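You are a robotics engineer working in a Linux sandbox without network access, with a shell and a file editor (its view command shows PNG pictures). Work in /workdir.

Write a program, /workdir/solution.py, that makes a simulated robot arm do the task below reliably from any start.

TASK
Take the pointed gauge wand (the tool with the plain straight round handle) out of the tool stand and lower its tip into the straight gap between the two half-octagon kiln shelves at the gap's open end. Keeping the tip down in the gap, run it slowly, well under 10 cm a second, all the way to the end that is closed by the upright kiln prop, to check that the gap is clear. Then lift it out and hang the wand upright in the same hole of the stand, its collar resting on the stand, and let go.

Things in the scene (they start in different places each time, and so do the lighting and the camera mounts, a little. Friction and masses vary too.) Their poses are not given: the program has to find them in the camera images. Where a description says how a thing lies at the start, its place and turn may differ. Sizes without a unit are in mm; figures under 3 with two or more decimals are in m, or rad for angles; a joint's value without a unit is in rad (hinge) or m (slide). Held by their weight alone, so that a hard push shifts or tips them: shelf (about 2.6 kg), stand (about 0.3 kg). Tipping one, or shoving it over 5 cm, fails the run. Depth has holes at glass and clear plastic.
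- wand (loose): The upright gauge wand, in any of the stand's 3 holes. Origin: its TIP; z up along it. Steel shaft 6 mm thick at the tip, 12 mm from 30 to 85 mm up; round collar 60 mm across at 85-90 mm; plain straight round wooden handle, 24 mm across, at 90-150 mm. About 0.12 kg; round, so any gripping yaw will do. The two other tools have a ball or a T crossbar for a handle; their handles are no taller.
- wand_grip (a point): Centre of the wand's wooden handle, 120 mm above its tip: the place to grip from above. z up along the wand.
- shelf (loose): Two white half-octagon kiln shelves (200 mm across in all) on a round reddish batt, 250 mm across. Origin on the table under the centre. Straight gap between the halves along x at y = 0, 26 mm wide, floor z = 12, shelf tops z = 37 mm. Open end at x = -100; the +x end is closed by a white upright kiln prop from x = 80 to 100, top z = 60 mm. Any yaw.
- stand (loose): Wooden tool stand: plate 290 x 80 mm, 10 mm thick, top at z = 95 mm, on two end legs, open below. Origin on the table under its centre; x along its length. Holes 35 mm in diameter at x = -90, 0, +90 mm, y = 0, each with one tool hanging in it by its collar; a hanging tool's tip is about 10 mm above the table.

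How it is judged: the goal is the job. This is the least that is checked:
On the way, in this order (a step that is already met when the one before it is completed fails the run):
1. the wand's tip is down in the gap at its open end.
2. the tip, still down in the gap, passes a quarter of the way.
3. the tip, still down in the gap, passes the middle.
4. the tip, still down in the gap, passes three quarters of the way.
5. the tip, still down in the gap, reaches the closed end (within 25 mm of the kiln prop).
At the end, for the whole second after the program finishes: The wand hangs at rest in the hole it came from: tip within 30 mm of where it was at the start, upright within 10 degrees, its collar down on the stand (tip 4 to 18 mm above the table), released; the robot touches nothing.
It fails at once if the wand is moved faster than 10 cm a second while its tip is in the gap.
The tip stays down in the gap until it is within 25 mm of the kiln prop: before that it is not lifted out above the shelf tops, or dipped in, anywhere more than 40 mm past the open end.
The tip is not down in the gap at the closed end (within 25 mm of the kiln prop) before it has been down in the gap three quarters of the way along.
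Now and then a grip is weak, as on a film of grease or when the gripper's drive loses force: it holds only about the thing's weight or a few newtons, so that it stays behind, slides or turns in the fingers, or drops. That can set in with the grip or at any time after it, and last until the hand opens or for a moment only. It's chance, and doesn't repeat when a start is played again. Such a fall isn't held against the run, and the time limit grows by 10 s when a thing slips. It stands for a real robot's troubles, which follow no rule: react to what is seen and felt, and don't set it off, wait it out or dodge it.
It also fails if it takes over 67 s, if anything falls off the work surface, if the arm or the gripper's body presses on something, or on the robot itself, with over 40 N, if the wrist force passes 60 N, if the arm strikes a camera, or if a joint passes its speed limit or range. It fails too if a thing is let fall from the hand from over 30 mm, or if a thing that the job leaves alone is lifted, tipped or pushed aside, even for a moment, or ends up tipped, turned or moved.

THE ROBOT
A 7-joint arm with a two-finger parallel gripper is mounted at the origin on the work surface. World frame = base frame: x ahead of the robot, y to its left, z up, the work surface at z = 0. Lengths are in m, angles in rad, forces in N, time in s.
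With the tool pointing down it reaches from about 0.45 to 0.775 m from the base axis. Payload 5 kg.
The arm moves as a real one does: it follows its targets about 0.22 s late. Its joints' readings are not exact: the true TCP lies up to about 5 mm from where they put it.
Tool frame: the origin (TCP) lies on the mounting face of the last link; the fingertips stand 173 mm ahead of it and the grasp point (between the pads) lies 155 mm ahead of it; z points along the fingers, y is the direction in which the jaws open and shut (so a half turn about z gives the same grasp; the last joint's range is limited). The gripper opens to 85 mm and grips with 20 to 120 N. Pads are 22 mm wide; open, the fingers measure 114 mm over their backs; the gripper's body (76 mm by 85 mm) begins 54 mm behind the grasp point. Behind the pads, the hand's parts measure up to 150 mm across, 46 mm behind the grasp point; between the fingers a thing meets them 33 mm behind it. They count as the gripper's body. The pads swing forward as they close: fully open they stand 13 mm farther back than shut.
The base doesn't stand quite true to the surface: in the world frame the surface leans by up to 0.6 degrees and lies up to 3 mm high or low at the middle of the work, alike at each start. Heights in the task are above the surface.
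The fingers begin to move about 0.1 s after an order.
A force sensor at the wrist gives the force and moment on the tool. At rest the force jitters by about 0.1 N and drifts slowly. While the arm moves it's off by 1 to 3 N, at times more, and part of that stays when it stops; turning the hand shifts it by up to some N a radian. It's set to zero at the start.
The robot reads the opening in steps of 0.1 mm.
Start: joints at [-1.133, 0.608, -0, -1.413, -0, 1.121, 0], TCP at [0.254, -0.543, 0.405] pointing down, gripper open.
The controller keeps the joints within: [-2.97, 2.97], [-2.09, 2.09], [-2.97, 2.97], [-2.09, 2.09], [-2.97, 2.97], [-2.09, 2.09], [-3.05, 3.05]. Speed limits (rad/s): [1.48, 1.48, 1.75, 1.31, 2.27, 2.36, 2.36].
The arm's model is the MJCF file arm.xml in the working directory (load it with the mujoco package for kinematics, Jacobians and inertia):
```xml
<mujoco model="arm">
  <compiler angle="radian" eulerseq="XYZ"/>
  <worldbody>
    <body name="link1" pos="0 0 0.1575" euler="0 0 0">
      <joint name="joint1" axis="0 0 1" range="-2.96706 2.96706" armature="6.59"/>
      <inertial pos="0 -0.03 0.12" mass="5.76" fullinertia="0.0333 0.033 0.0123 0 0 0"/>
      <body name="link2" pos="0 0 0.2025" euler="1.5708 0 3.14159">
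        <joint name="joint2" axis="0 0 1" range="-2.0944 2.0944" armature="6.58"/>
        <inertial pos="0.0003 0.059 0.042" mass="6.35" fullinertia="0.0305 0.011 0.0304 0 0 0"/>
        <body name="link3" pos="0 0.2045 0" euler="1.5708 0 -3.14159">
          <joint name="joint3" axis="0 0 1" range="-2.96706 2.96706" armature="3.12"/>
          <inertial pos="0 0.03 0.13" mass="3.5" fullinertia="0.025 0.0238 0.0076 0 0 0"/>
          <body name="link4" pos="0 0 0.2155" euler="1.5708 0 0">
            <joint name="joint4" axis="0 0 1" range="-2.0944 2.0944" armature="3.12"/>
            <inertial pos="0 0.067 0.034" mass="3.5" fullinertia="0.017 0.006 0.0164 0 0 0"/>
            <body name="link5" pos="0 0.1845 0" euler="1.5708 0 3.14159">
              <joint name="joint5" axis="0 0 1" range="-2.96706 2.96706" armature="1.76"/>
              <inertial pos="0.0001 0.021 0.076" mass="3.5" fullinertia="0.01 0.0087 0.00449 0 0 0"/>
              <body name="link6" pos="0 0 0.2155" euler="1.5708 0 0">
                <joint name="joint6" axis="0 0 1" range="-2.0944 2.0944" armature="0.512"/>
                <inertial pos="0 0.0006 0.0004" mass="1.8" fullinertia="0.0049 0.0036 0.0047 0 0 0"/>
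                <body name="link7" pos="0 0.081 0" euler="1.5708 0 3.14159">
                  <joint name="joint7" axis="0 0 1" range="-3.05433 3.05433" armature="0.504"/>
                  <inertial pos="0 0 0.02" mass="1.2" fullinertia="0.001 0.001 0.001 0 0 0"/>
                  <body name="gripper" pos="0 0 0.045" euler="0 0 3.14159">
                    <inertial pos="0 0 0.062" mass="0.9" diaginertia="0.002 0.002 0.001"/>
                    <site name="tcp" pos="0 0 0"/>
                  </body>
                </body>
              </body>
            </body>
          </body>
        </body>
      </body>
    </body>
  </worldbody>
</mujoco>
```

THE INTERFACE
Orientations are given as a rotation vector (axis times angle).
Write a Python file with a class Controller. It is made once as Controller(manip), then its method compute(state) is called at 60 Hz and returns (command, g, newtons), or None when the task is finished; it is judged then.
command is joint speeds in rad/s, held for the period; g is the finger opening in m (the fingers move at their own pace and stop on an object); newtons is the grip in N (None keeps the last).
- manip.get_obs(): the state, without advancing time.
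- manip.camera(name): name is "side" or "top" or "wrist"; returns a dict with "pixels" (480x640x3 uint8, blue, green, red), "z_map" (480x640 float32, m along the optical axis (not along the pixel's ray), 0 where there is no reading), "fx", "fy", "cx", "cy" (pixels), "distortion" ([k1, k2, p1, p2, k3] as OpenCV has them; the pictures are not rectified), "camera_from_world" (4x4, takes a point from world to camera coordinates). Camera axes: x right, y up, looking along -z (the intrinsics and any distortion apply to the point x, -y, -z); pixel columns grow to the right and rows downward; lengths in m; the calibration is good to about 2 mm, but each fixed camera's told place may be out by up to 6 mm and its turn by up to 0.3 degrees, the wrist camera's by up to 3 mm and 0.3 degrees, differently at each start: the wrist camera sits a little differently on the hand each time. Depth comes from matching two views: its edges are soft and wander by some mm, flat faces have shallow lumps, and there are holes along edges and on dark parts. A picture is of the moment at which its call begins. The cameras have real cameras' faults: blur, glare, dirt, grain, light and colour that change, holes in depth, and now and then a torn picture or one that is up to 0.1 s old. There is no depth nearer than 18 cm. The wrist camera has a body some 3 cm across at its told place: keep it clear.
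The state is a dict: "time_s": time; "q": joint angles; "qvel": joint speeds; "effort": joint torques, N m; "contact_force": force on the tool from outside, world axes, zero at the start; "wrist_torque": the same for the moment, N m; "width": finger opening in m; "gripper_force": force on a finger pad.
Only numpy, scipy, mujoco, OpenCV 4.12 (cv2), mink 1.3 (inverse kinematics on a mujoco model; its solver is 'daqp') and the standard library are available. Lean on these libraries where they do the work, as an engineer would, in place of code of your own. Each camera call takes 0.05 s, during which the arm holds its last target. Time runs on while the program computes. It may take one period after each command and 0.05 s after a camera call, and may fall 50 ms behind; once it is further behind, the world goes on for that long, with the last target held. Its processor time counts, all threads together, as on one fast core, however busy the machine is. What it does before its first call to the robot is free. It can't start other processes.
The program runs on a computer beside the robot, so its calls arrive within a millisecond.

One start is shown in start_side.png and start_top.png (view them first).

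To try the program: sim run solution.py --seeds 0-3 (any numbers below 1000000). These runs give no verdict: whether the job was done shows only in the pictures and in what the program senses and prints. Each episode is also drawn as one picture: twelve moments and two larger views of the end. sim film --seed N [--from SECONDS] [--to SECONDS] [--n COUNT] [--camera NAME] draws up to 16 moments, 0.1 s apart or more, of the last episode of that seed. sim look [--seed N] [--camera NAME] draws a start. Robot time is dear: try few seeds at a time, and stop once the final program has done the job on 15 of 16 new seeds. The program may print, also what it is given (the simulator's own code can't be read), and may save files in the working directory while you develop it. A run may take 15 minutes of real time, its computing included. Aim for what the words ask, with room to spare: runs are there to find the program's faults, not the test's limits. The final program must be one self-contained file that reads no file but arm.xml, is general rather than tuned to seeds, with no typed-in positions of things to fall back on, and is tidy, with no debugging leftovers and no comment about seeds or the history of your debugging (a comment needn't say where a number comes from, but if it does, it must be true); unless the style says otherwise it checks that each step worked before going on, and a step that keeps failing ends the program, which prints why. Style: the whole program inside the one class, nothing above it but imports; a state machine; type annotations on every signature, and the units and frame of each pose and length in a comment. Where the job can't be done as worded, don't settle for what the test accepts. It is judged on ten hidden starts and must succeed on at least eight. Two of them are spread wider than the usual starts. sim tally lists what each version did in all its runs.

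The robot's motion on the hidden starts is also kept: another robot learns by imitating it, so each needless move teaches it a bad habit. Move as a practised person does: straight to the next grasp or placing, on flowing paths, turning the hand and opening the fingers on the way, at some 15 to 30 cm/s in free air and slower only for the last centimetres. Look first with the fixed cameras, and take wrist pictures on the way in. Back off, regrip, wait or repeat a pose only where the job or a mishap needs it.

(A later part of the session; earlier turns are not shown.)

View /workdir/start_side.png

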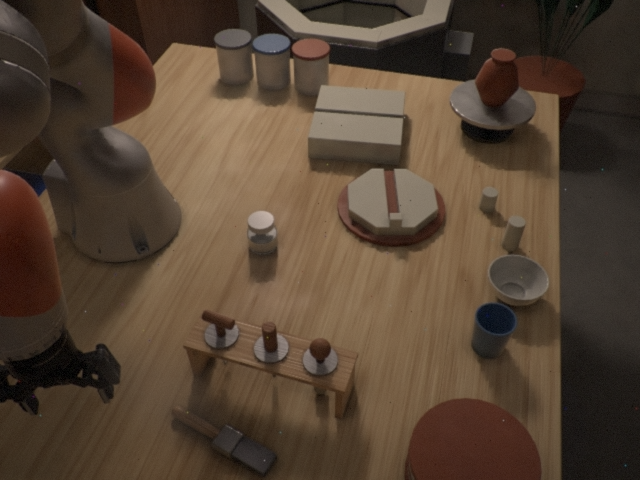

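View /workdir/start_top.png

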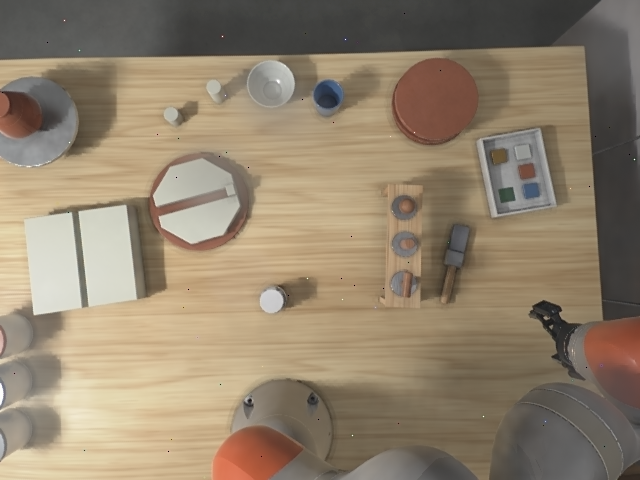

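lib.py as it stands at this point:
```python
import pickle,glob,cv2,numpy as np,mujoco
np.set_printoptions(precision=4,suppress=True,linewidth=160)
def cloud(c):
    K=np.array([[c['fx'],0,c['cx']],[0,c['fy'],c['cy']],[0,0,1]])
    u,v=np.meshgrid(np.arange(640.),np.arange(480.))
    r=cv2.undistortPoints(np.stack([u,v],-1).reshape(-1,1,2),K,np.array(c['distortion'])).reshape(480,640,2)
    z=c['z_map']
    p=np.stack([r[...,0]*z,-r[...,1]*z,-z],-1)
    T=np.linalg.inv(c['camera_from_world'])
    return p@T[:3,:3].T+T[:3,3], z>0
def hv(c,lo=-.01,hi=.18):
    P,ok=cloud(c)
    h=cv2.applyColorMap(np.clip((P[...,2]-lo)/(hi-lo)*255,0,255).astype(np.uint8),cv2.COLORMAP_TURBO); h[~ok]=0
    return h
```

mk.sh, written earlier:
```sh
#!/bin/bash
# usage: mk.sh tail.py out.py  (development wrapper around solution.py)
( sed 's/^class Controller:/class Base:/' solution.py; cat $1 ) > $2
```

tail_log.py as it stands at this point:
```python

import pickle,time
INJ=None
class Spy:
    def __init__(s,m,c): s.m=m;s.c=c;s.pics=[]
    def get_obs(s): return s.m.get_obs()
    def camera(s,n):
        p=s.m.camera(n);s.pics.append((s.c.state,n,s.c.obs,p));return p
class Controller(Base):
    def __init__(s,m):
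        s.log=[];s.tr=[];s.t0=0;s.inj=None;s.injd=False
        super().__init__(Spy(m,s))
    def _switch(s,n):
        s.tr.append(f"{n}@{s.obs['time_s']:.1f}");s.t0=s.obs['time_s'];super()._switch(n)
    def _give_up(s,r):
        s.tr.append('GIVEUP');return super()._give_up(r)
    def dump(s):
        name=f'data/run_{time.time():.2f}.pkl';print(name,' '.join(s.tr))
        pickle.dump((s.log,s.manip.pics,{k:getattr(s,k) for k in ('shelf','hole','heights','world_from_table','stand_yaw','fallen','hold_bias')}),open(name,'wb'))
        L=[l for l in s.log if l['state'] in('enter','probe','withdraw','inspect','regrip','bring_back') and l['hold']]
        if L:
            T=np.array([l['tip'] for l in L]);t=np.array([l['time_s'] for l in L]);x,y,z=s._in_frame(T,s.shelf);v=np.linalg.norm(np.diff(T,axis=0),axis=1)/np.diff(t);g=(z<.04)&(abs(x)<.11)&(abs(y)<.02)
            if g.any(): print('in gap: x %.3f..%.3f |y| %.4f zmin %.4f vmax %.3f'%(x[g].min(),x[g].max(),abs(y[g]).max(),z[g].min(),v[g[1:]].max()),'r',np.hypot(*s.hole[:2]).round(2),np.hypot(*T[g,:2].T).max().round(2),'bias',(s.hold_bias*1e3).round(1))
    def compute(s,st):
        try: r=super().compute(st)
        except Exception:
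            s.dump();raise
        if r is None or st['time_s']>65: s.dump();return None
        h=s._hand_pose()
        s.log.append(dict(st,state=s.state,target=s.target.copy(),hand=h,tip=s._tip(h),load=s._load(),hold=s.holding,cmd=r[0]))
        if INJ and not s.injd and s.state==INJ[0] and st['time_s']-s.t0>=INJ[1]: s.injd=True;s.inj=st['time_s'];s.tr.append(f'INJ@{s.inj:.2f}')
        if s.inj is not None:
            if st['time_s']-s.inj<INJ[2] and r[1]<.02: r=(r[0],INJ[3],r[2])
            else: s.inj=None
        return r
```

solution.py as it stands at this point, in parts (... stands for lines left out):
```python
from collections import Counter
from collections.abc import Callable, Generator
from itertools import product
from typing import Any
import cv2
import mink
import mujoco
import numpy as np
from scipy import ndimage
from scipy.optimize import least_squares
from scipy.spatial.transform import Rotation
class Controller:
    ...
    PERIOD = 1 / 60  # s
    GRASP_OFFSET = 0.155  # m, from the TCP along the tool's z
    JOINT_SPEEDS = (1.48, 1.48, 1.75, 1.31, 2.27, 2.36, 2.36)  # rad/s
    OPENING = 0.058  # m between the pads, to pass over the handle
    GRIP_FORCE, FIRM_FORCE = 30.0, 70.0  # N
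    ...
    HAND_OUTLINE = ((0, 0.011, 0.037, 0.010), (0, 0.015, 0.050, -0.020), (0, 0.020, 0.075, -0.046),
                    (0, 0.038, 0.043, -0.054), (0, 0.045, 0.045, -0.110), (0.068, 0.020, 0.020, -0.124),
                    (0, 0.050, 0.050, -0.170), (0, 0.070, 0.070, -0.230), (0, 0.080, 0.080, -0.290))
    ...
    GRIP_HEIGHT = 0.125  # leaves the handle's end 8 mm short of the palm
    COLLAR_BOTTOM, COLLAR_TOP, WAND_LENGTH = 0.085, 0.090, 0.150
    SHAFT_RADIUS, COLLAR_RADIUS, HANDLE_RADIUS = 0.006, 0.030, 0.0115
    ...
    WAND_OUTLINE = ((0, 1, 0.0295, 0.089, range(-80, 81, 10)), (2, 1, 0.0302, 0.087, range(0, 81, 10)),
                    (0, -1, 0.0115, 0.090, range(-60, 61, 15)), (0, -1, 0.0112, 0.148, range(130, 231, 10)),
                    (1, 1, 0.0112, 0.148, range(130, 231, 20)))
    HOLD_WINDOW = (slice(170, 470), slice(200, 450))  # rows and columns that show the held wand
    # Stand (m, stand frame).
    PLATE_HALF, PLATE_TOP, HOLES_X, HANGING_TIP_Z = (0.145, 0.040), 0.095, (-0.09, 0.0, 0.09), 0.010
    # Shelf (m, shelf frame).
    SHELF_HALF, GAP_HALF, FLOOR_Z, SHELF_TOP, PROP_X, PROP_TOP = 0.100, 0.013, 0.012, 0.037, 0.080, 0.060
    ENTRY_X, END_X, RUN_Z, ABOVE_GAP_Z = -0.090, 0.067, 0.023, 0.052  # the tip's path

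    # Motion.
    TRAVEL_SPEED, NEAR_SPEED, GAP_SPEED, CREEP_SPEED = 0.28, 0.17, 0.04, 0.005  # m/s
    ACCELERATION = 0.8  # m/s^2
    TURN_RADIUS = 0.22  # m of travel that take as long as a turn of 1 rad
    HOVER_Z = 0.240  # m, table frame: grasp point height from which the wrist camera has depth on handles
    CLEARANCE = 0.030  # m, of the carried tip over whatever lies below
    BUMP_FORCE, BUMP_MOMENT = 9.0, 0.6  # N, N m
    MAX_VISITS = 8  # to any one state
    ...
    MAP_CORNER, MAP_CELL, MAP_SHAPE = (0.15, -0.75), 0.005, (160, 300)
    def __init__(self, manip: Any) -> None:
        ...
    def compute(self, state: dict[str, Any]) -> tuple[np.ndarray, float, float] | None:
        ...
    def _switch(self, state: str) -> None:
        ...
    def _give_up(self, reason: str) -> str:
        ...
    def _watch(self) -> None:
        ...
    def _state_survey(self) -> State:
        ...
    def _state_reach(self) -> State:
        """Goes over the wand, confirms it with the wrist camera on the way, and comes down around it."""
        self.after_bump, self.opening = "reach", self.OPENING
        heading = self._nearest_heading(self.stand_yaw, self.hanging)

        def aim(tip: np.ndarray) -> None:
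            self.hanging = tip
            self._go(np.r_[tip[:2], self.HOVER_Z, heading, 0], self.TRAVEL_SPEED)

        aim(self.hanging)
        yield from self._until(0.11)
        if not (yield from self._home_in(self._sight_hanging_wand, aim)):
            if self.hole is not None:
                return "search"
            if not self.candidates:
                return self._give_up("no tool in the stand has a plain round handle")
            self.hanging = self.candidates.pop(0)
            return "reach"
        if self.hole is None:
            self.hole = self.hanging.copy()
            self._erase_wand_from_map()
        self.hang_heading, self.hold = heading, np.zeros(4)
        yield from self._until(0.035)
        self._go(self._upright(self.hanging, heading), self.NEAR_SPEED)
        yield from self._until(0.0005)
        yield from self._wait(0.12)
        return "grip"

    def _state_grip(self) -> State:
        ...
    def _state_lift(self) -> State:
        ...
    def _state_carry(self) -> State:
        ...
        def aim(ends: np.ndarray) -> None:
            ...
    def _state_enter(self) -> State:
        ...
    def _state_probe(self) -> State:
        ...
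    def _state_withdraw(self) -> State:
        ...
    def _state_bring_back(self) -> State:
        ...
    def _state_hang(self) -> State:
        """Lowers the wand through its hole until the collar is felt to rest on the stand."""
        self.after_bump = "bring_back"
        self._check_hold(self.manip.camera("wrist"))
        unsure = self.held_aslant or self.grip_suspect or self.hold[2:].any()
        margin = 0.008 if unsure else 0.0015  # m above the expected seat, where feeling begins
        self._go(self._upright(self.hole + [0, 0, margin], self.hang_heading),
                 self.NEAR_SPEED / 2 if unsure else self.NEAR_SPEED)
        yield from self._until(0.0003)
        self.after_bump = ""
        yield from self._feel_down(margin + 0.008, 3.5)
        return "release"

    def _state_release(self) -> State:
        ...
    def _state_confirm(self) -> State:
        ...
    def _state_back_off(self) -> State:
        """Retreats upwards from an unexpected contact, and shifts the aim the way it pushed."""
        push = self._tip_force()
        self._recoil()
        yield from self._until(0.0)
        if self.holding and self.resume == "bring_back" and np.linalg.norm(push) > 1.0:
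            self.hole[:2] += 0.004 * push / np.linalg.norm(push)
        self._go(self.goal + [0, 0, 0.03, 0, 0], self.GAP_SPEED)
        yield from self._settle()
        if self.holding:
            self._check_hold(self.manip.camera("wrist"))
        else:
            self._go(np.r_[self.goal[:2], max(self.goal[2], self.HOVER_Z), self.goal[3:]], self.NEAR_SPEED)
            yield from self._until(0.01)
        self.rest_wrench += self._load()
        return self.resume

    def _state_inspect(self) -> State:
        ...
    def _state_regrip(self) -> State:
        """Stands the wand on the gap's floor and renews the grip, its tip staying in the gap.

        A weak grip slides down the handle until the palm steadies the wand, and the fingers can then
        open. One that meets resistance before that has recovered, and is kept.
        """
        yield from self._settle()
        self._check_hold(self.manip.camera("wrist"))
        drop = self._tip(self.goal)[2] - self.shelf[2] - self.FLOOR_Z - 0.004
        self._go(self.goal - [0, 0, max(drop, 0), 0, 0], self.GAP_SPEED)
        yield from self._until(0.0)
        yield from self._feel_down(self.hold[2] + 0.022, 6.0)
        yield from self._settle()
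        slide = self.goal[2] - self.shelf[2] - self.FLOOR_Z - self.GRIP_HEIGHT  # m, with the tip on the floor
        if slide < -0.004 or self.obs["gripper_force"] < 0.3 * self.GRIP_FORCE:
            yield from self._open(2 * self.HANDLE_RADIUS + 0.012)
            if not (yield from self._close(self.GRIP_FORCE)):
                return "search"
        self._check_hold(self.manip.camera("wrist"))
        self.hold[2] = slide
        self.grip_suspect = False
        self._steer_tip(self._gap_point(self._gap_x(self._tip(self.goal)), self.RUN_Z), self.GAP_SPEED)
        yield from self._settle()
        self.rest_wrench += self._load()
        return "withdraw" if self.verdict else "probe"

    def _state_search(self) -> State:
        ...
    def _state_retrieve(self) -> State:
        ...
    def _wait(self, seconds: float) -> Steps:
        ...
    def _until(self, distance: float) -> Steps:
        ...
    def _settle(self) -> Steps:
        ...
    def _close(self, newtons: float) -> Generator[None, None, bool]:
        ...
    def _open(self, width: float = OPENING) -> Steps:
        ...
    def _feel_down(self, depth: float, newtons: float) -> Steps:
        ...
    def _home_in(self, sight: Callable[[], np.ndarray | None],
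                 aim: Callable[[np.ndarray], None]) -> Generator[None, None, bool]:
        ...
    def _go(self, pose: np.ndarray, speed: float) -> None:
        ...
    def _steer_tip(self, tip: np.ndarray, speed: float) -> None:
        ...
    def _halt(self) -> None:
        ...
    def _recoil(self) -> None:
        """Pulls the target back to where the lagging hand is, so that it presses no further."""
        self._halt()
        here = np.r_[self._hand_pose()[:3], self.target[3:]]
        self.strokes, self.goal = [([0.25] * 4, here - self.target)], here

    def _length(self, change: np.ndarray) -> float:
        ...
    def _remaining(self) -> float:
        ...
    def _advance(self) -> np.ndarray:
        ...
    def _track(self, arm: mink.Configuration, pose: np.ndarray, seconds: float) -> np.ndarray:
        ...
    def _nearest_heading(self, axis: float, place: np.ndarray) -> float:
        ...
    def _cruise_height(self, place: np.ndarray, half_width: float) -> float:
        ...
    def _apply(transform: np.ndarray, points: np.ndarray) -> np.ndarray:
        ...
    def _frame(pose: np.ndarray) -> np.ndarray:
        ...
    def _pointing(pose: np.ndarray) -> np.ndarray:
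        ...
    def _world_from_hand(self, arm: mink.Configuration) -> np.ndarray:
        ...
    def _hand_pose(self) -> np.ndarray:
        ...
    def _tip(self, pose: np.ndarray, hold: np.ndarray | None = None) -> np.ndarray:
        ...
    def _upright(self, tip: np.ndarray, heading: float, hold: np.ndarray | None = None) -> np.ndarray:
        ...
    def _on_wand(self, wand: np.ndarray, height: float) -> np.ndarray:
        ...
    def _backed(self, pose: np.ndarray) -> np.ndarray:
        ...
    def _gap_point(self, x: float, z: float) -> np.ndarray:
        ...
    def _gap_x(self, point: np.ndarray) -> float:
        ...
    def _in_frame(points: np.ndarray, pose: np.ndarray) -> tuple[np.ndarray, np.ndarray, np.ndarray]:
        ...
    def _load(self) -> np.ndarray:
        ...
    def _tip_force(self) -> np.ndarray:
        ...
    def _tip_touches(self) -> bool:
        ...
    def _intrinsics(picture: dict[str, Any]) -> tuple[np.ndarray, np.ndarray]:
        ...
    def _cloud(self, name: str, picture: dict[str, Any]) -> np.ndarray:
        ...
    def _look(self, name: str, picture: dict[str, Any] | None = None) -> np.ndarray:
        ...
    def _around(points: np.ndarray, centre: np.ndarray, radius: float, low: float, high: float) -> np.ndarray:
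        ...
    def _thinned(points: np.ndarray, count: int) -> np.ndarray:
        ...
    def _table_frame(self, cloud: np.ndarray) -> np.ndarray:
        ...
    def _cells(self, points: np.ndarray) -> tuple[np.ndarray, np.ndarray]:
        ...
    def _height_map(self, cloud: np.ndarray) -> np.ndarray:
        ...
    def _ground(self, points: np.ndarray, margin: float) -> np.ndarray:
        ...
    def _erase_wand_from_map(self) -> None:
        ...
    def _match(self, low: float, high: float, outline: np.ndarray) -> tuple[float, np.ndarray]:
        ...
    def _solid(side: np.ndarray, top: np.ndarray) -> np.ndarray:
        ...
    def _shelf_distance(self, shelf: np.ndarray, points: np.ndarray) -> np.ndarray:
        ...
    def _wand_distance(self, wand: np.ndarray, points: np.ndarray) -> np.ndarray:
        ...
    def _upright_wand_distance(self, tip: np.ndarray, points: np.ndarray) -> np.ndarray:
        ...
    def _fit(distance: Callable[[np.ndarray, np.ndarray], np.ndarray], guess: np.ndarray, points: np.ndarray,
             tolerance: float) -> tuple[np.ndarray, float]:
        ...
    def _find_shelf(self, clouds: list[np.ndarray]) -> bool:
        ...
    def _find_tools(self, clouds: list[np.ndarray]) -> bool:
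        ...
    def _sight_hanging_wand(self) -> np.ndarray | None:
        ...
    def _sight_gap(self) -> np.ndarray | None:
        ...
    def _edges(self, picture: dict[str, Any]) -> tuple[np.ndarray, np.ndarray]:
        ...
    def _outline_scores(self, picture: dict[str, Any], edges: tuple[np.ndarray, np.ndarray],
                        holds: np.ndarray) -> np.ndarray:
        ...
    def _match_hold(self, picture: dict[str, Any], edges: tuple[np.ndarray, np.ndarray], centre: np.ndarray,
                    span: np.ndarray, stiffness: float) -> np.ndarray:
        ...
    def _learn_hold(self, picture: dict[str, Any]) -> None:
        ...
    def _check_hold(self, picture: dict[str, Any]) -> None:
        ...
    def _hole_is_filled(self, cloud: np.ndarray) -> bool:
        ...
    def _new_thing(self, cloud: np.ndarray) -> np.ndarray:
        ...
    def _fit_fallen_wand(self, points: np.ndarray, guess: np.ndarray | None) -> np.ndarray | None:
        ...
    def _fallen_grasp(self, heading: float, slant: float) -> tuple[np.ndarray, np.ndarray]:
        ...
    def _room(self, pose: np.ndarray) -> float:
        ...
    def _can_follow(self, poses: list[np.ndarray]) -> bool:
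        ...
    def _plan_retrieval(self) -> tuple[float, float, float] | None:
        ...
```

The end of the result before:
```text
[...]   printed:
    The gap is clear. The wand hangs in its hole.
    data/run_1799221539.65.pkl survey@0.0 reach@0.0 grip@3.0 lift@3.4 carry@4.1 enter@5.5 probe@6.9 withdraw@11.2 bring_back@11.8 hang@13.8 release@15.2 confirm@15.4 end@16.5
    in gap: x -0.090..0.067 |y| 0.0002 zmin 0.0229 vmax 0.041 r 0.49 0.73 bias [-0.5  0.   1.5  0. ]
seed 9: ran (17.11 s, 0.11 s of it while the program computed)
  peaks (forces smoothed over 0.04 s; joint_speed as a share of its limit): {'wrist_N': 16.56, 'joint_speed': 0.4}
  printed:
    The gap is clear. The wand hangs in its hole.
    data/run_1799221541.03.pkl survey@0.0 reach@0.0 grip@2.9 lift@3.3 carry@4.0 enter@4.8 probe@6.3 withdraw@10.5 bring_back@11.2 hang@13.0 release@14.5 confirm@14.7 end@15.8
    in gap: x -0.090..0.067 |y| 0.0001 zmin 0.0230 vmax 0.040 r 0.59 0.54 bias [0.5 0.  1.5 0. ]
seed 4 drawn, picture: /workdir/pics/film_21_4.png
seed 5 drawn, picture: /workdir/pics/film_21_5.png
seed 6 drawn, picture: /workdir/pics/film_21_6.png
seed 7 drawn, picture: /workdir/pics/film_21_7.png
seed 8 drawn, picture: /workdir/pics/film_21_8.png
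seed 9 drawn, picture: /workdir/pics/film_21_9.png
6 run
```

```bash
cd /workdir; cat > plot.py <<'E'
from lib import *
import sys
def plot(f):
    log,pics,k=pickle.load(open(f,'rb'));t=np.array([l['time_s'] for l in log]);H=np.array([l['hand'] for l in log]);W=1800;sx=W/t[-1]
    im=np.full((420,W,3),255,np.uint8);v=np.r_[0,np.linalg.norm(np.diff(H[:,:3],axis=0),axis=1)/np.diff(t)];Ld=np.array([l['load'] for l in log])
    for y,s,c in((v,1000,(255,0,0)),(H[:,2],1000,(0,150,0)),(Ld[:,2],10,(0,0,255)),(np.linalg.norm(Ld[:,3:5],axis=1),500,(0,160,255)),(np.array([l['width'] for l in log]),1000,(0,0,0))):
        cv2.polylines(im,[np.c_[t*sx,370-y*s].astype(np.int32)],0,c,1,cv2.LINE_AA)
    p=None
    for l in log:
        if l['state']!=p: p=l['state'];x=int(l['time_s']*sx);cv2.line(im,(x,0),(x,420),(200,200,200));cv2.putText(im,p,(x,15+hash(p)%3*14),0,.45,0)
    for q in pics: cv2.circle(im,(int(q[2]['time_s']*sx),410),3,(255,0,255),-1)
    return im
cv2.imwrite('m.png',np.vstack([plot(f) for f in sys.argv[1:]]))
E
python plot.py data/run_1799221499.20.pkl data/run_1799221541.03.pkl data/run_1799221539.65.pkl; python -c "
from lib import *
log,pics,k=pickle.load(open('data/run_1799221499.20.pkl','rb'))
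for l in log:
  if 15.4<l['time_s']<16.3: print(round(l['time_s'],2),l['state'],(l['target'][2]*1e3).round(2),(l['hand'][2]*1e3).round(2),l['load'].round(1))"
```

View /workdir/m.png

View /workdir/pics/film_21_5.png

```text
15.41 hang 138.87 173.16 [ 0.2  0.1 -0.5  0.  -0.  -0. ]
15.43 hang 137.62 170.42 [ 0.7  0.4 -0.4  0.  -0.  -0. ]
15.44 hang 136.67 167.71 [ 0.   0.3 -0.8  0.  -0.  -0. ]
15.46 hang 136.0 165.05 [ 0.1  0.3 -0.6  0.  -0.  -0. ]
15.47 hang 135.57 162.46 [-0.6  0.5 -0.8  0.  -0.  -0. ]
15.49 hang 135.31 159.96 [-0.5  0.1 -1.3  0.  -0.  -0. ]
15.51 hang 135.19 157.57 [ 0.1  0.2 -1.9  0.  -0.  -0. ]
15.53 hang 135.13 155.3 [-0.3  0.9 -1.7  0.  -0.  -0. ]
15.54 hang 135.11 153.18 [-0.2  0.6 -1.6  0.  -0.  -0. ]
15.56 hang 135.07 151.21 [-0.4  0.4 -1.8  0.  -0.  -0. ]
15.57 hang 135.02 149.4 [-0.1  0.4 -1.6  0.  -0.  -0. ]
15.59 hang 134.96 147.77 [-0.1  0.1 -1.4  0.  -0.  -0. ]
15.61 hang 134.88 146.3 [-0.2  0.3 -1.4  0.  -0.   0. ]
15.62 hang 134.8 145.01 [-0.  -0.1 -1.2  0.   0.   0. ]
15.64 hang 134.72 143.8 [ 0.1 -0.1 -1.1  0.  -0.  -0. ]
15.66 hang 134.64 142.7 [ 0.3 -0.2 -1.   0.  -0.  -0. ]
15.68 hang 134.55 141.73 [ 0.2 -0.4 -0.9  0.  -0.  -0. ]
15.69 hang 134.47 140.88 [ 0.5  0.1 -0.9  0.  -0.   0. ]
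15.71 hang 134.39 140.11 [ 0.3  0.1 -1.2  0.  -0.  -0. ]
15.72 hang 134.31 139.44 [ 0.2  0.2 -0.8  0.  -0.   0. ]
15.74 hang 134.22 138.83 [ 0.1  0.3 -0.9  0.  -0.  -0. ]
15.76 hang 134.14 138.3 [ 0.   0.4 -0.8  0.  -0.  -0. ]
15.78 hang 134.06 137.82 [ 0.5  0.1 -0.6  0.  -0.  -0. ]
15.79 hang 133.98 137.39 [ 0.3  0.2 -0.5  0.  -0.  -0. ]
15.81 hang 133.89 137.0 [ 0.3  0.1 -0.2  0.  -0.  -0. ]
15.82 hang 133.81 136.66 [ 0.3  0.  -0.3  0.  -0.  -0. ]
15.84 hang 133.73 136.35 [ 0.4  0.1 -0.3  0.  -0.  -0. ]
15.86 hang 133.65 136.06 [ 0.5  0.1 -0.3  0.  -0.  -0. ]
15.88 hang 133.56 135.81 [ 0.3  0.2 -0.1  0.  -0.  -0. ]
15.89 hang 133.48 135.58 [ 0.   0.1 -0.1  0.  -0.  -0. ]
15.91 hang 133.4 135.36 [-0.1  0.2 -0.1  0.  -0.   0. ]
15.93 hang 133.32 135.16 [-0.1  0.3  0.1  0.  -0.  -0. ]
15.94 hang 133.23 134.99 [ 0.1  0.2 -0.1  0.  -0.   0. ]
15.96 hang 133.15 134.82 [-0.   0.2 -0.1  0.  -0.  -0. ]
15.97 hang 133.07 134.66 [ 0.2  0.   0.2  0.   0.  -0. ]
15.99 hang 132.99 134.51 [-0.1  0.5  2.4  0.1  0.  -0. ]
16.01 release 133.34 134.4 [-0.8  2.5 11.   0.3  0.3 -0. ]
16.02 release 133.69 134.33 [-1.8  2.8 16.7  0.4  0.5 -0. ]
16.04 release 134.04 134.29 [-2.7  3.4 20.8  0.5  0.7 -0. ]
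16.06 release 134.4 134.27 [-3.5  3.8 24.3  0.6  0.8  0. ]
16.07 release 134.4 134.25 [-3.8  4.2 26.4  0.7  0.9  0. ]
16.09 release 134.4 134.25 [-3.9  4.4 26.9  0.7  0.9  0. ]
16.11 release 134.4 134.25 [-3.7  4.3 25.7  0.7  0.9  0. ]
16.12 release 134.4 134.24 [ 1.3 -0.7  1.4 -0.1 -0.1  0. ]
16.14 release 134.4 134.13 [-0.1  0.3  0.7  0.   0.   0. ]
16.16 release 134.4 134.06 [0.  0.1 0.6 0.  0.  0. ]
16.18 confirm 134.4 134.02 [ 0.   0.   0.6  0.  -0.   0. ]
16.19 confirm 134.42 134.01 [ 0.1  0.1  0.7  0.   0.  -0. ]
16.21 confirm 134.48 134.02 [ 0.2 -0.   0.9  0.  -0.  -0. ]
16.23 confirm 134.59 134.04 [ 0.2 -0.1  0.8  0.  -0.  -0. ]
16.24 confirm 134.8 134.07 [ 0.3  0.   0.7  0.  -0.  -0. ]
16.26 confirm 135.14 134.1 [ 0.3  0.1  0.8  0.  -0.  -0. ]
16.27 confirm 135.64 134.13 [ 0.3 -0.   0.8  0.  -0.   0. ]
16.29 confirm 136.35 134.17 [ 0.4  0.1  0.8  0.  -0.   0. ]
```

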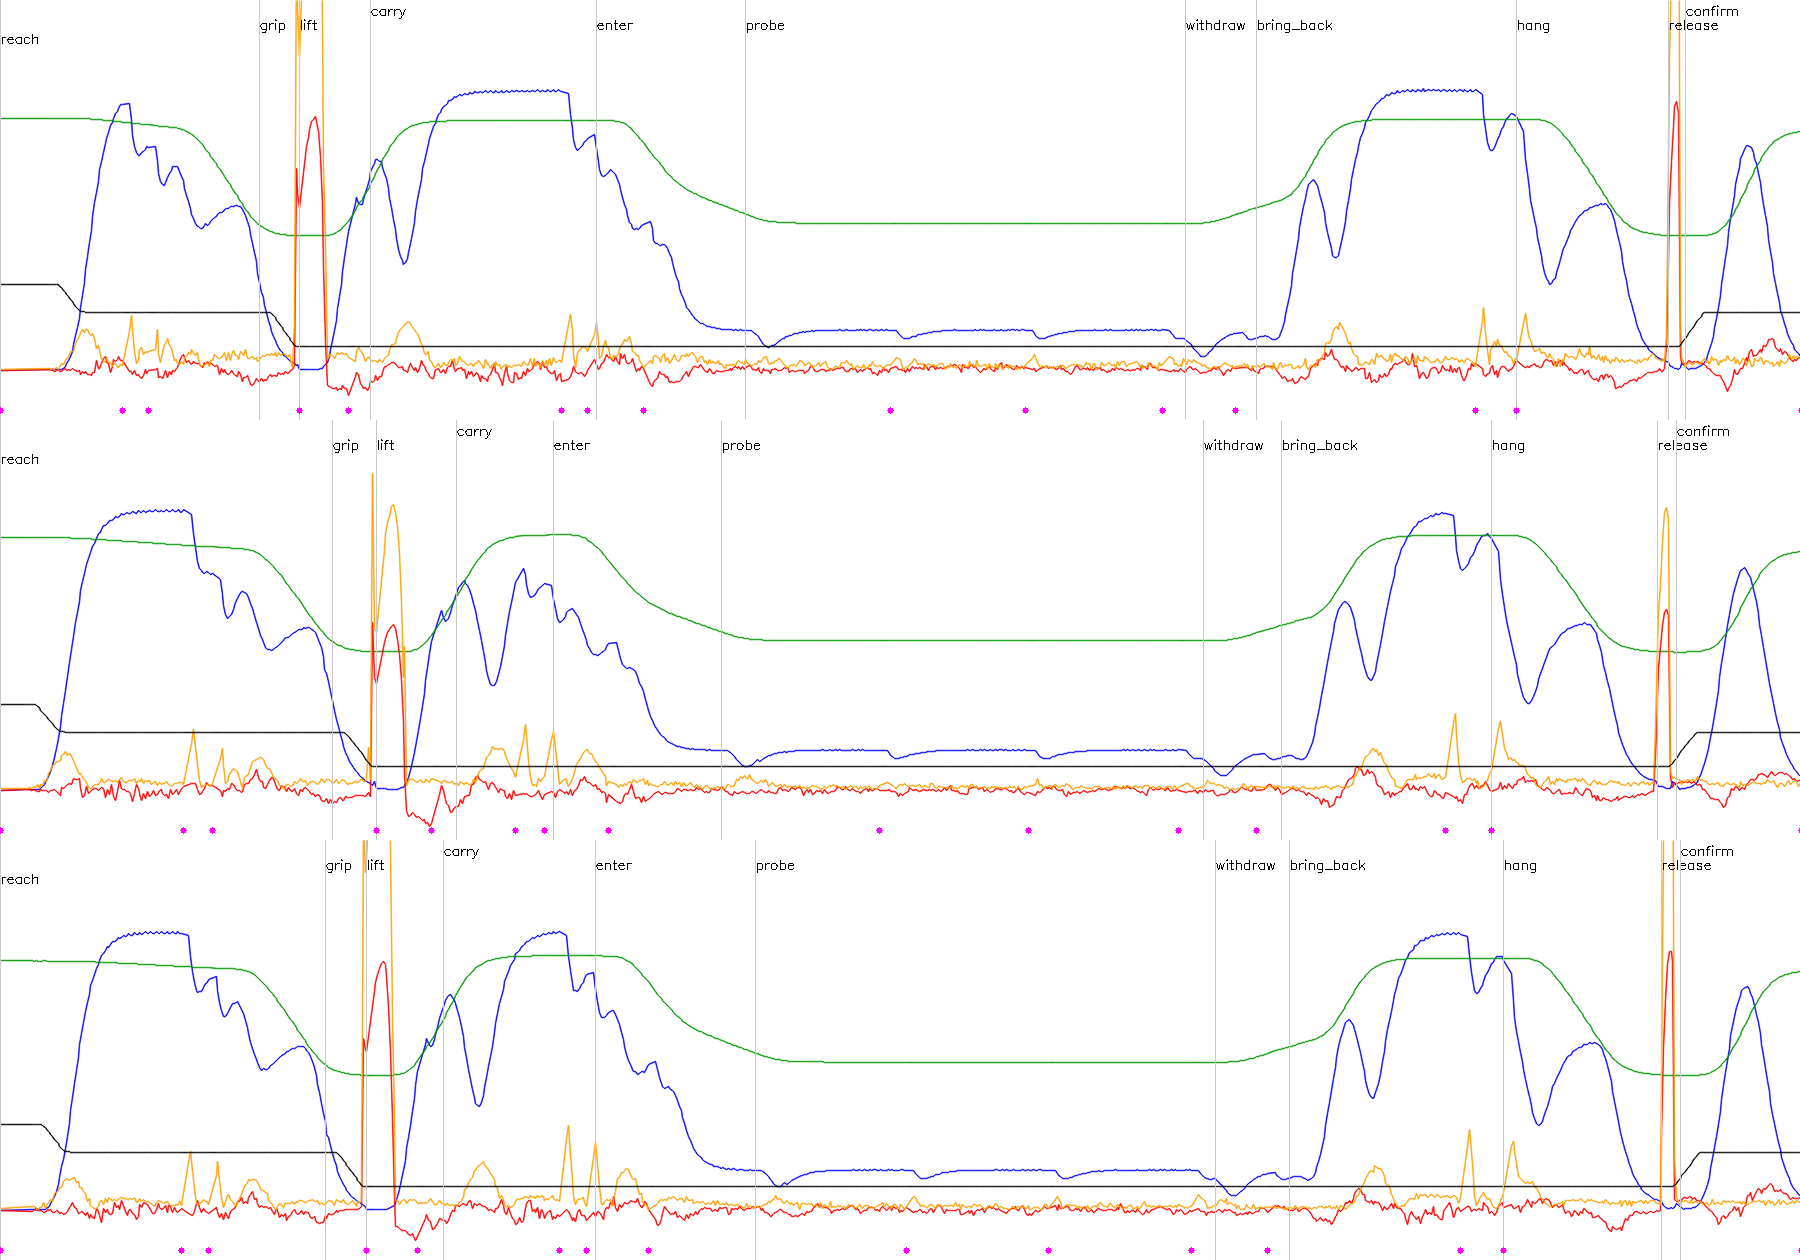

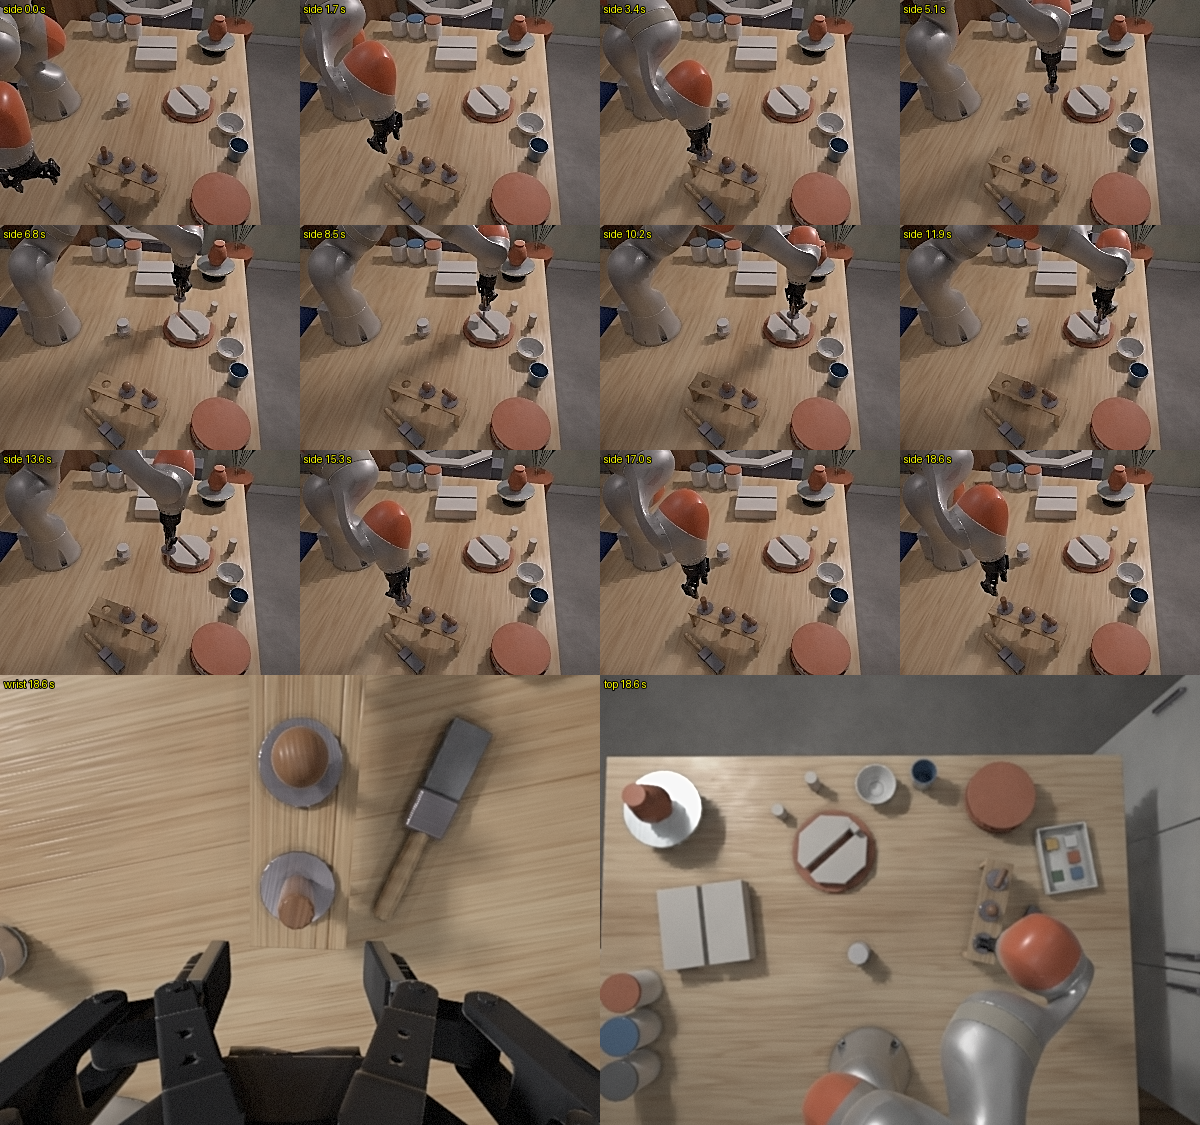

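```bash
cd /workdir; python - <<'E'
s=open('solution.py').read()
s=s.replace('''        yield from self._until(0.0005)
        yield from self._wait(0.12)
        return "grip"''','''        yield from self._until(0.0)
        yield from self._wait(0.2)  # the arm's last millimetres overlap the fingers' delay
        return "grip"''')
s=s.replace("0.28, 0.17, 0.04, 0.005","0.28, 0.17, 0.04, 0.004").replace("0.008 if unsure else 0.0015","0.008 if unsure else 0.0018")
s=s.replace('''here = np.r_[self._hand_pose()[:3], self.target[3:]]
        self.strokes, self.goal = [([0.25] * 4,''','''here = np.r_[self._hand_pose()[:3] + [0, 0, 0.0003], self.target[3:]]
        self.strokes, self.goal = [([0.5] * 2,''')
open('solution.py','w').write(s)
s=open('tail_log.py').read()
s=s.replace("        try: r=super()","        if s.inj is not None and INJ[4] and s.holding: st=dict(st,gripper_force=30.)\n        try: r=super()")
open('tail_log.py','w').write(s)
E
cat > inj.sh <<'E'
#!/bin/bash
# inj.sh name seeds "(state, delay, duration, width, hide force loss)"
sed "s/^INJ=None/INJ=$3/" tail_log.py > /tmp/tail_$1.py; ./mk.sh /tmp/tail_$1.py dev_$1.py; echo "== $3"; sim run dev_$1.py --seeds $2 | grep -v '^  printed\| run$'
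E
chmod +x inj.sh
./inj.sh a 10-11 "('carry',0.7,0.6,0.035,1)" > /tmp/a.txt 2>&1 &
./inj.sh b 12 "('probe',1.5,99,0.0238,1)" > /tmp/b.txt 2>&1 &
./inj.sh c 13 "('lift',0,99,0.0238,1)" > /tmp/c.txt 2>&1 &
wait; cat /tmp/[abc].txt
```

```text
== ('carry',0.7,0.6,0.035,1)
seed 10: ran (8.72 s, 0.81 s of it while the program computed)
  peaks (forces smoothed over 0.04 s; joint_speed as a share of its limit): {'wrist_N': 10.6, 'joint_speed': 0.39}
    The wand has left the fingers.
    Stopped in 'retrieve': the fallen wand cannot be reached without a collision.
    data/run_1799221605.94.pkl survey@0.0 reach@0.0 grip@2.6 lift@3.0 carry@3.7 INJ@4.38 search@5.3 retrieve@7.1 GIVEUP end@7.1
seed 11: ran (11.09 s, 0.64 s of it while the program computed)
  peaks (forces smoothed over 0.04 s; joint_speed as a share of its limit): {'wrist_N': 7.89, 'joint_speed': 0.55}
    The wand has left the fingers.
    Stopped in 'retrieve': the fallen wand cannot be reached without a collision.
    data/run_1799221611.28.pkl survey@0.0 reach@0.0 grip@3.2 lift@3.6 carry@4.3 INJ@5.03 enter@5.7 search@6.0 retrieve@9.7 GIVEUP end@9.7
seed 10 drawn, picture: /workdir/pics/film_23_10.png
seed 11 drawn, picture: /workdir/pics/film_23_11.png
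== ('probe',1.5,99,0.0238,1)
seed 12: ran (19.11 s, 0.17 s of it while the program computed)
  peaks (forces smoothed over 0.04 s; joint_speed as a share of its limit): {'wrist_N': 9.23, 'joint_speed': 0.41}
    The gap is clear. The wand hangs in its hole.
    data/run_1799221623.13.pkl survey@0.0 reach@0.0 grip@2.6 lift@2.9 carry@3.6 enter@6.1 probe@7.5 INJ@9.04 withdraw@11.8 bring_back@12.4 hang@14.9 release@16.5 confirm@16.7 end@17.8
    in gap: x -0.090..0.067 |y| 0.0001 zmin 0.0230 vmax 0.040 r 0.51 0.66 bias [0.  0.  1.5 0. ]
seed 12 drawn, picture: /workdir/pics/film_24_12.png
== ('lift',0,99,0.0238,1)
seed 13: ran (18.74 s, 0.16 s of it while the program computed)
  peaks (forces smoothed over 0.04 s; joint_speed as a share of its limit): {'wrist_N': 7.27, 'joint_speed': 0.33}
    The gap is clear. The wand hangs in its hole.
    data/run_1799221623.09.pkl survey@0.0 reach@0.0 grip@3.2 lift@3.6 INJ@3.59 carry@4.3 enter@6.2 probe@7.6 withdraw@11.9 bring_back@12.5 hang@14.5 release@16.1 confirm@16.3 end@17.4
    in gap: x -0.090..0.067 |y| 0.0001 zmin 0.0229 vmax 0.040 r 0.62 0.69 bias [0.  0.  1.1 0. ]
seed 13 drawn, picture: /workdir/pics/film_25_13.png
```

View /workdir/pics/film_23_10.png

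View /workdir/pics/film_23_11.png

```bash
cd /workdir; cat > t7.py <<'E'
from lib import *
import solution,sys
def load(f):
    log,pics,k=pickle.load(open(f,'rb'))
    class M:
        def get_obs(s): return log[-1]
    c=solution.Controller(M())
    for a,b in k.items(): setattr(c,a,b)
    c.goal=c.target=log[-1]['target'].copy()
    return c,log,pics
if __name__=='__main__':
  for f in sys.argv[1:]:
    c,log,pics=load(f);print(c.fallen,c.hole,c.stand_yaw,c.goal)
    for sl in np.radians([20,35,45,55,65,75]):
        g,h=c._fallen_grasp(c.fallen[3],sl);print(round(sl,2),g,round(c._room(g),4),[round(c._room(c._upright(c.hole,c.stand_yaw+a,h)),4) for a in(-1.57,1.57)])
    print(c._plan_retrieval())
E
python t7.py data/run_1799221605.94.pkl data/run_1799221611.28.pkl; python -c "
from lib import *
log,pics,k=pickle.load(open('data/run_1799221623.13.pkl','rb'))
for l in log[::6]:
  if 8.9<l['time_s']<10: print(round(l['time_s'],2),l['width'],l['gripper_force'])"
```

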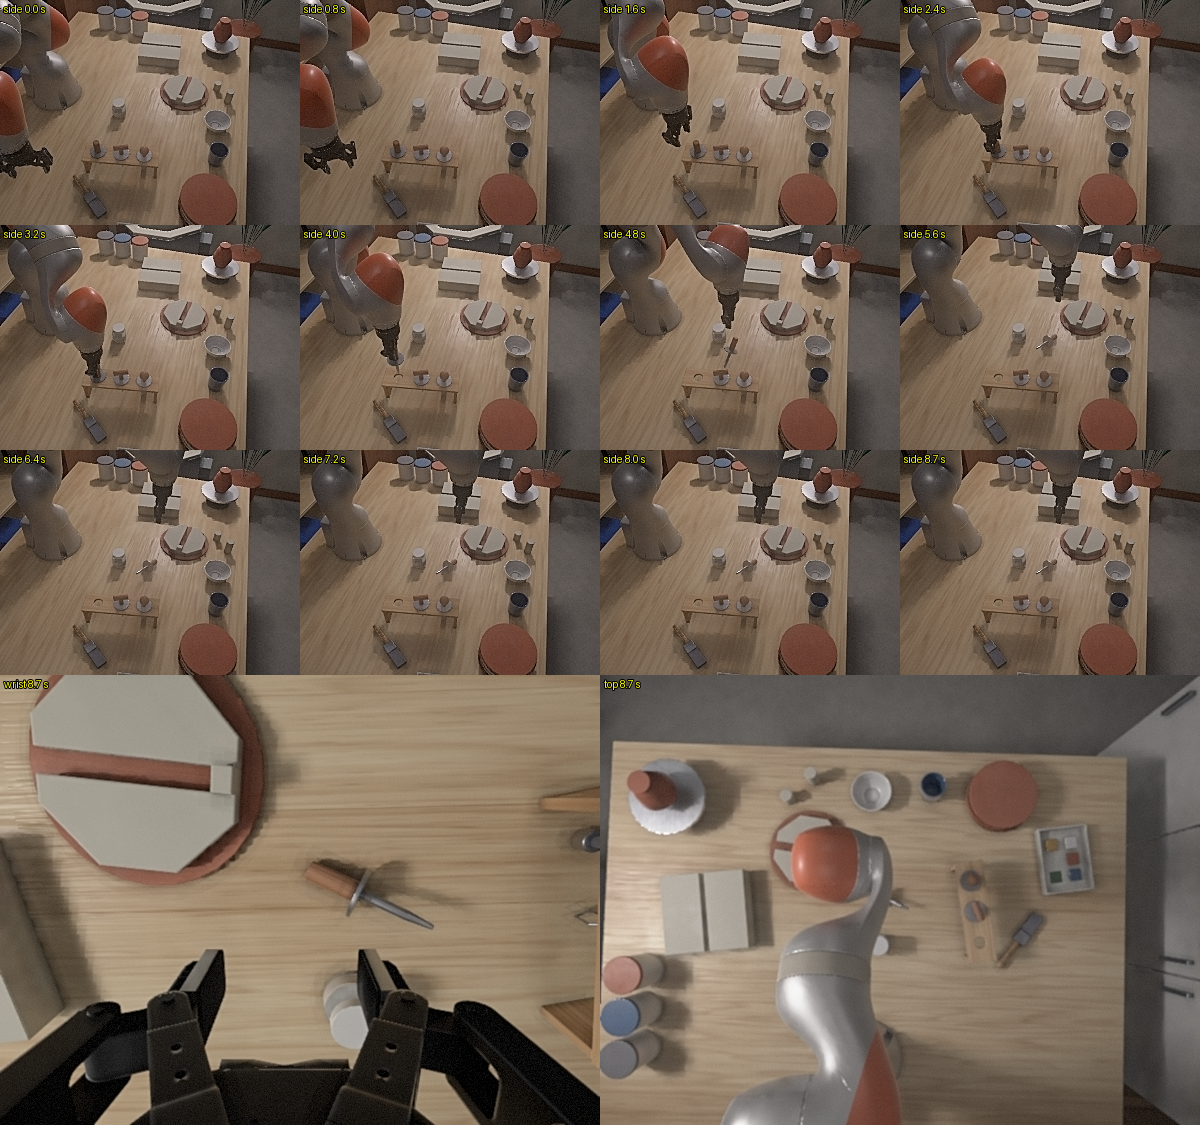

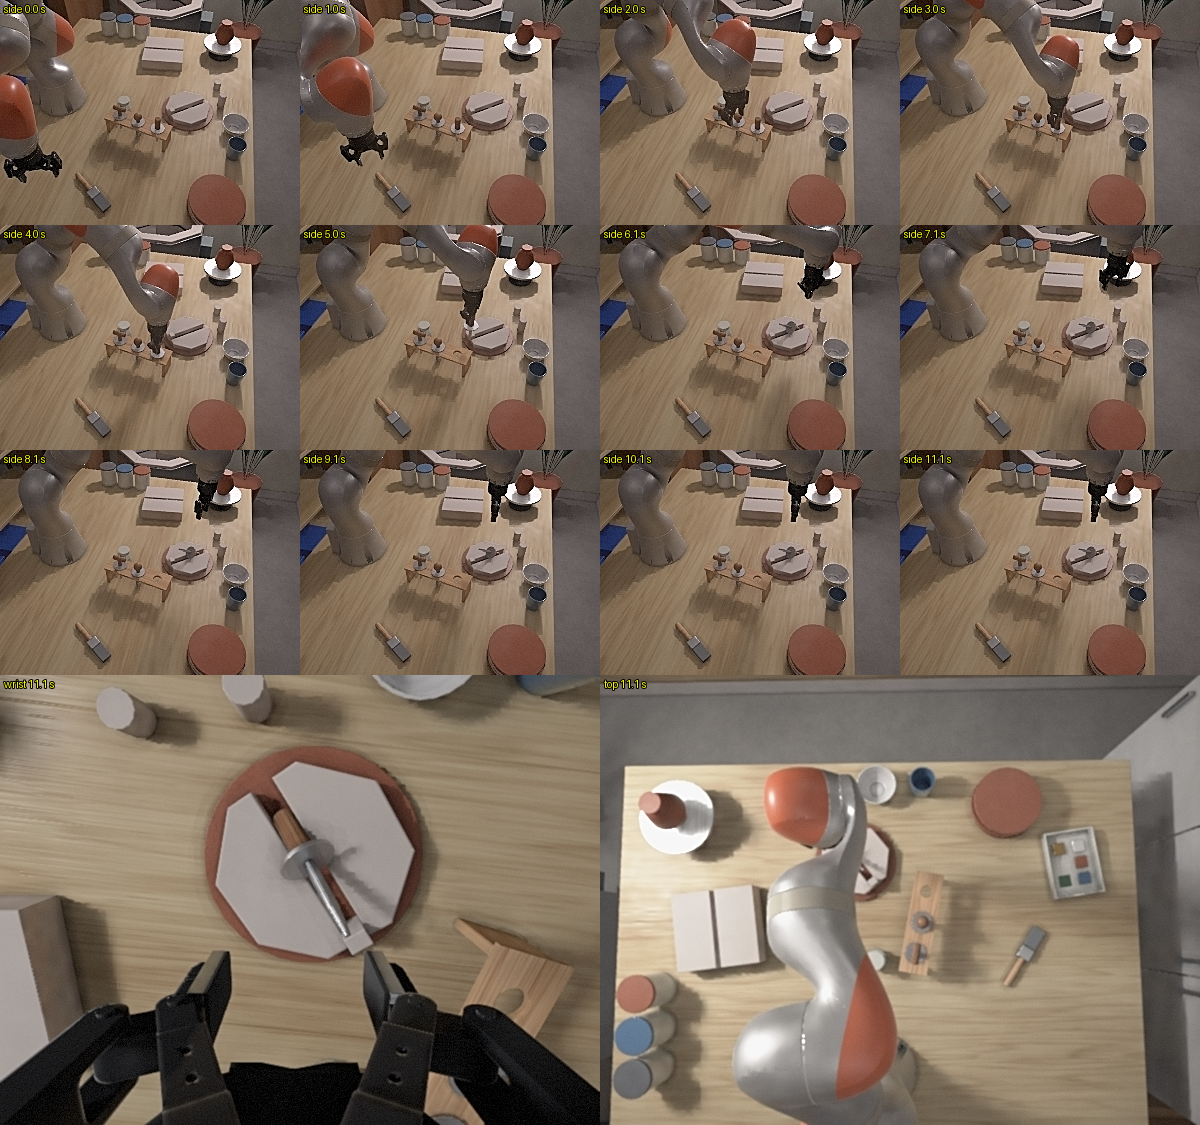

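```text
[ 0.4553 -0.127   0.052  -1.9932  1.855 ] [ 0.3605 -0.3313  0.009 ] 0.13089969389957457 [ 0.5224  0.0165  0.28   -0.0275  0.    ]
0.35 [ 0.5066 -0.013   0.0172 -1.9932  1.506 ] -0.0826 [np.float64(0.0305), np.float64(0.0305)]
0.61 [ 0.5065 -0.0132  0.0185 -1.9932  1.2442] -0.0278 [np.float64(0.0285), np.float64(0.0285)]
0.79 [ 0.5063 -0.0136  0.0193 -1.9932  1.0696] -0.0063 [np.float64(0.0276), np.float64(0.0276)]
0.96 [ 0.5061 -0.014   0.0201 -1.9932  0.8951] 0.0029 [np.float64(0.0271), np.float64(0.0271)]
1.13 [ 0.5059 -0.0146  0.0207 -1.9932  0.7206] 0.0036 [np.float64(0.0269), np.float64(0.0269)]
1.31 [ 0.5056 -0.0152  0.0212 -1.9932  0.546 ] 0.0044 [np.float64(0.027), np.float64(0.027)]
None
[ 0.5904  0.021   0.1097 -2.4795  2.222 ] [ 0.5279 -0.1569  0.0069] -0.19634954084936207 [ 0.6335  0.0725  0.28    0.1139 -0.    ]
0.35 [ 0.6725  0.0851  0.0325 -2.4795  1.8729] -0.1348 [np.float64(0.0285), np.float64(0.0285)]
0.61 [ 0.6727  0.0852  0.0338 -2.4795  1.6111] -0.0942 [np.float64(0.0265), np.float64(0.0265)]
0.79 [ 0.6727  0.0852  0.0346 -2.4795  1.4366] -0.0744 [np.float64(0.0256), np.float64(0.0256)]
0.96 [ 0.6725  0.0851  0.0355 -2.4795  1.2621] -0.0527 [np.float64(0.0251), np.float64(0.0251)]
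1.13 [ 0.6723  0.0849  0.0363 -2.4795  1.0875] -0.0311 [np.float64(0.0249), np.float64(0.0249)]
1.31 [ 0.6719  0.0846  0.037  -2.4795  0.913 ] -0.0188 [np.float64(0.025), np.float64(0.025)]
None
8.93 0.023232 29.752580523490906
9.07 0.023232 30.0
9.18 0.023716 30.0
9.28 0.023837 30.0
9.38 0.023837 30.0
9.47 0.023837 30.0
9.57 0.023837 30.0
9.68 0.023837 30.0
9.78 0.023837 30.0
9.88 0.023837 30.0
9.97 0.023837 30.0
```

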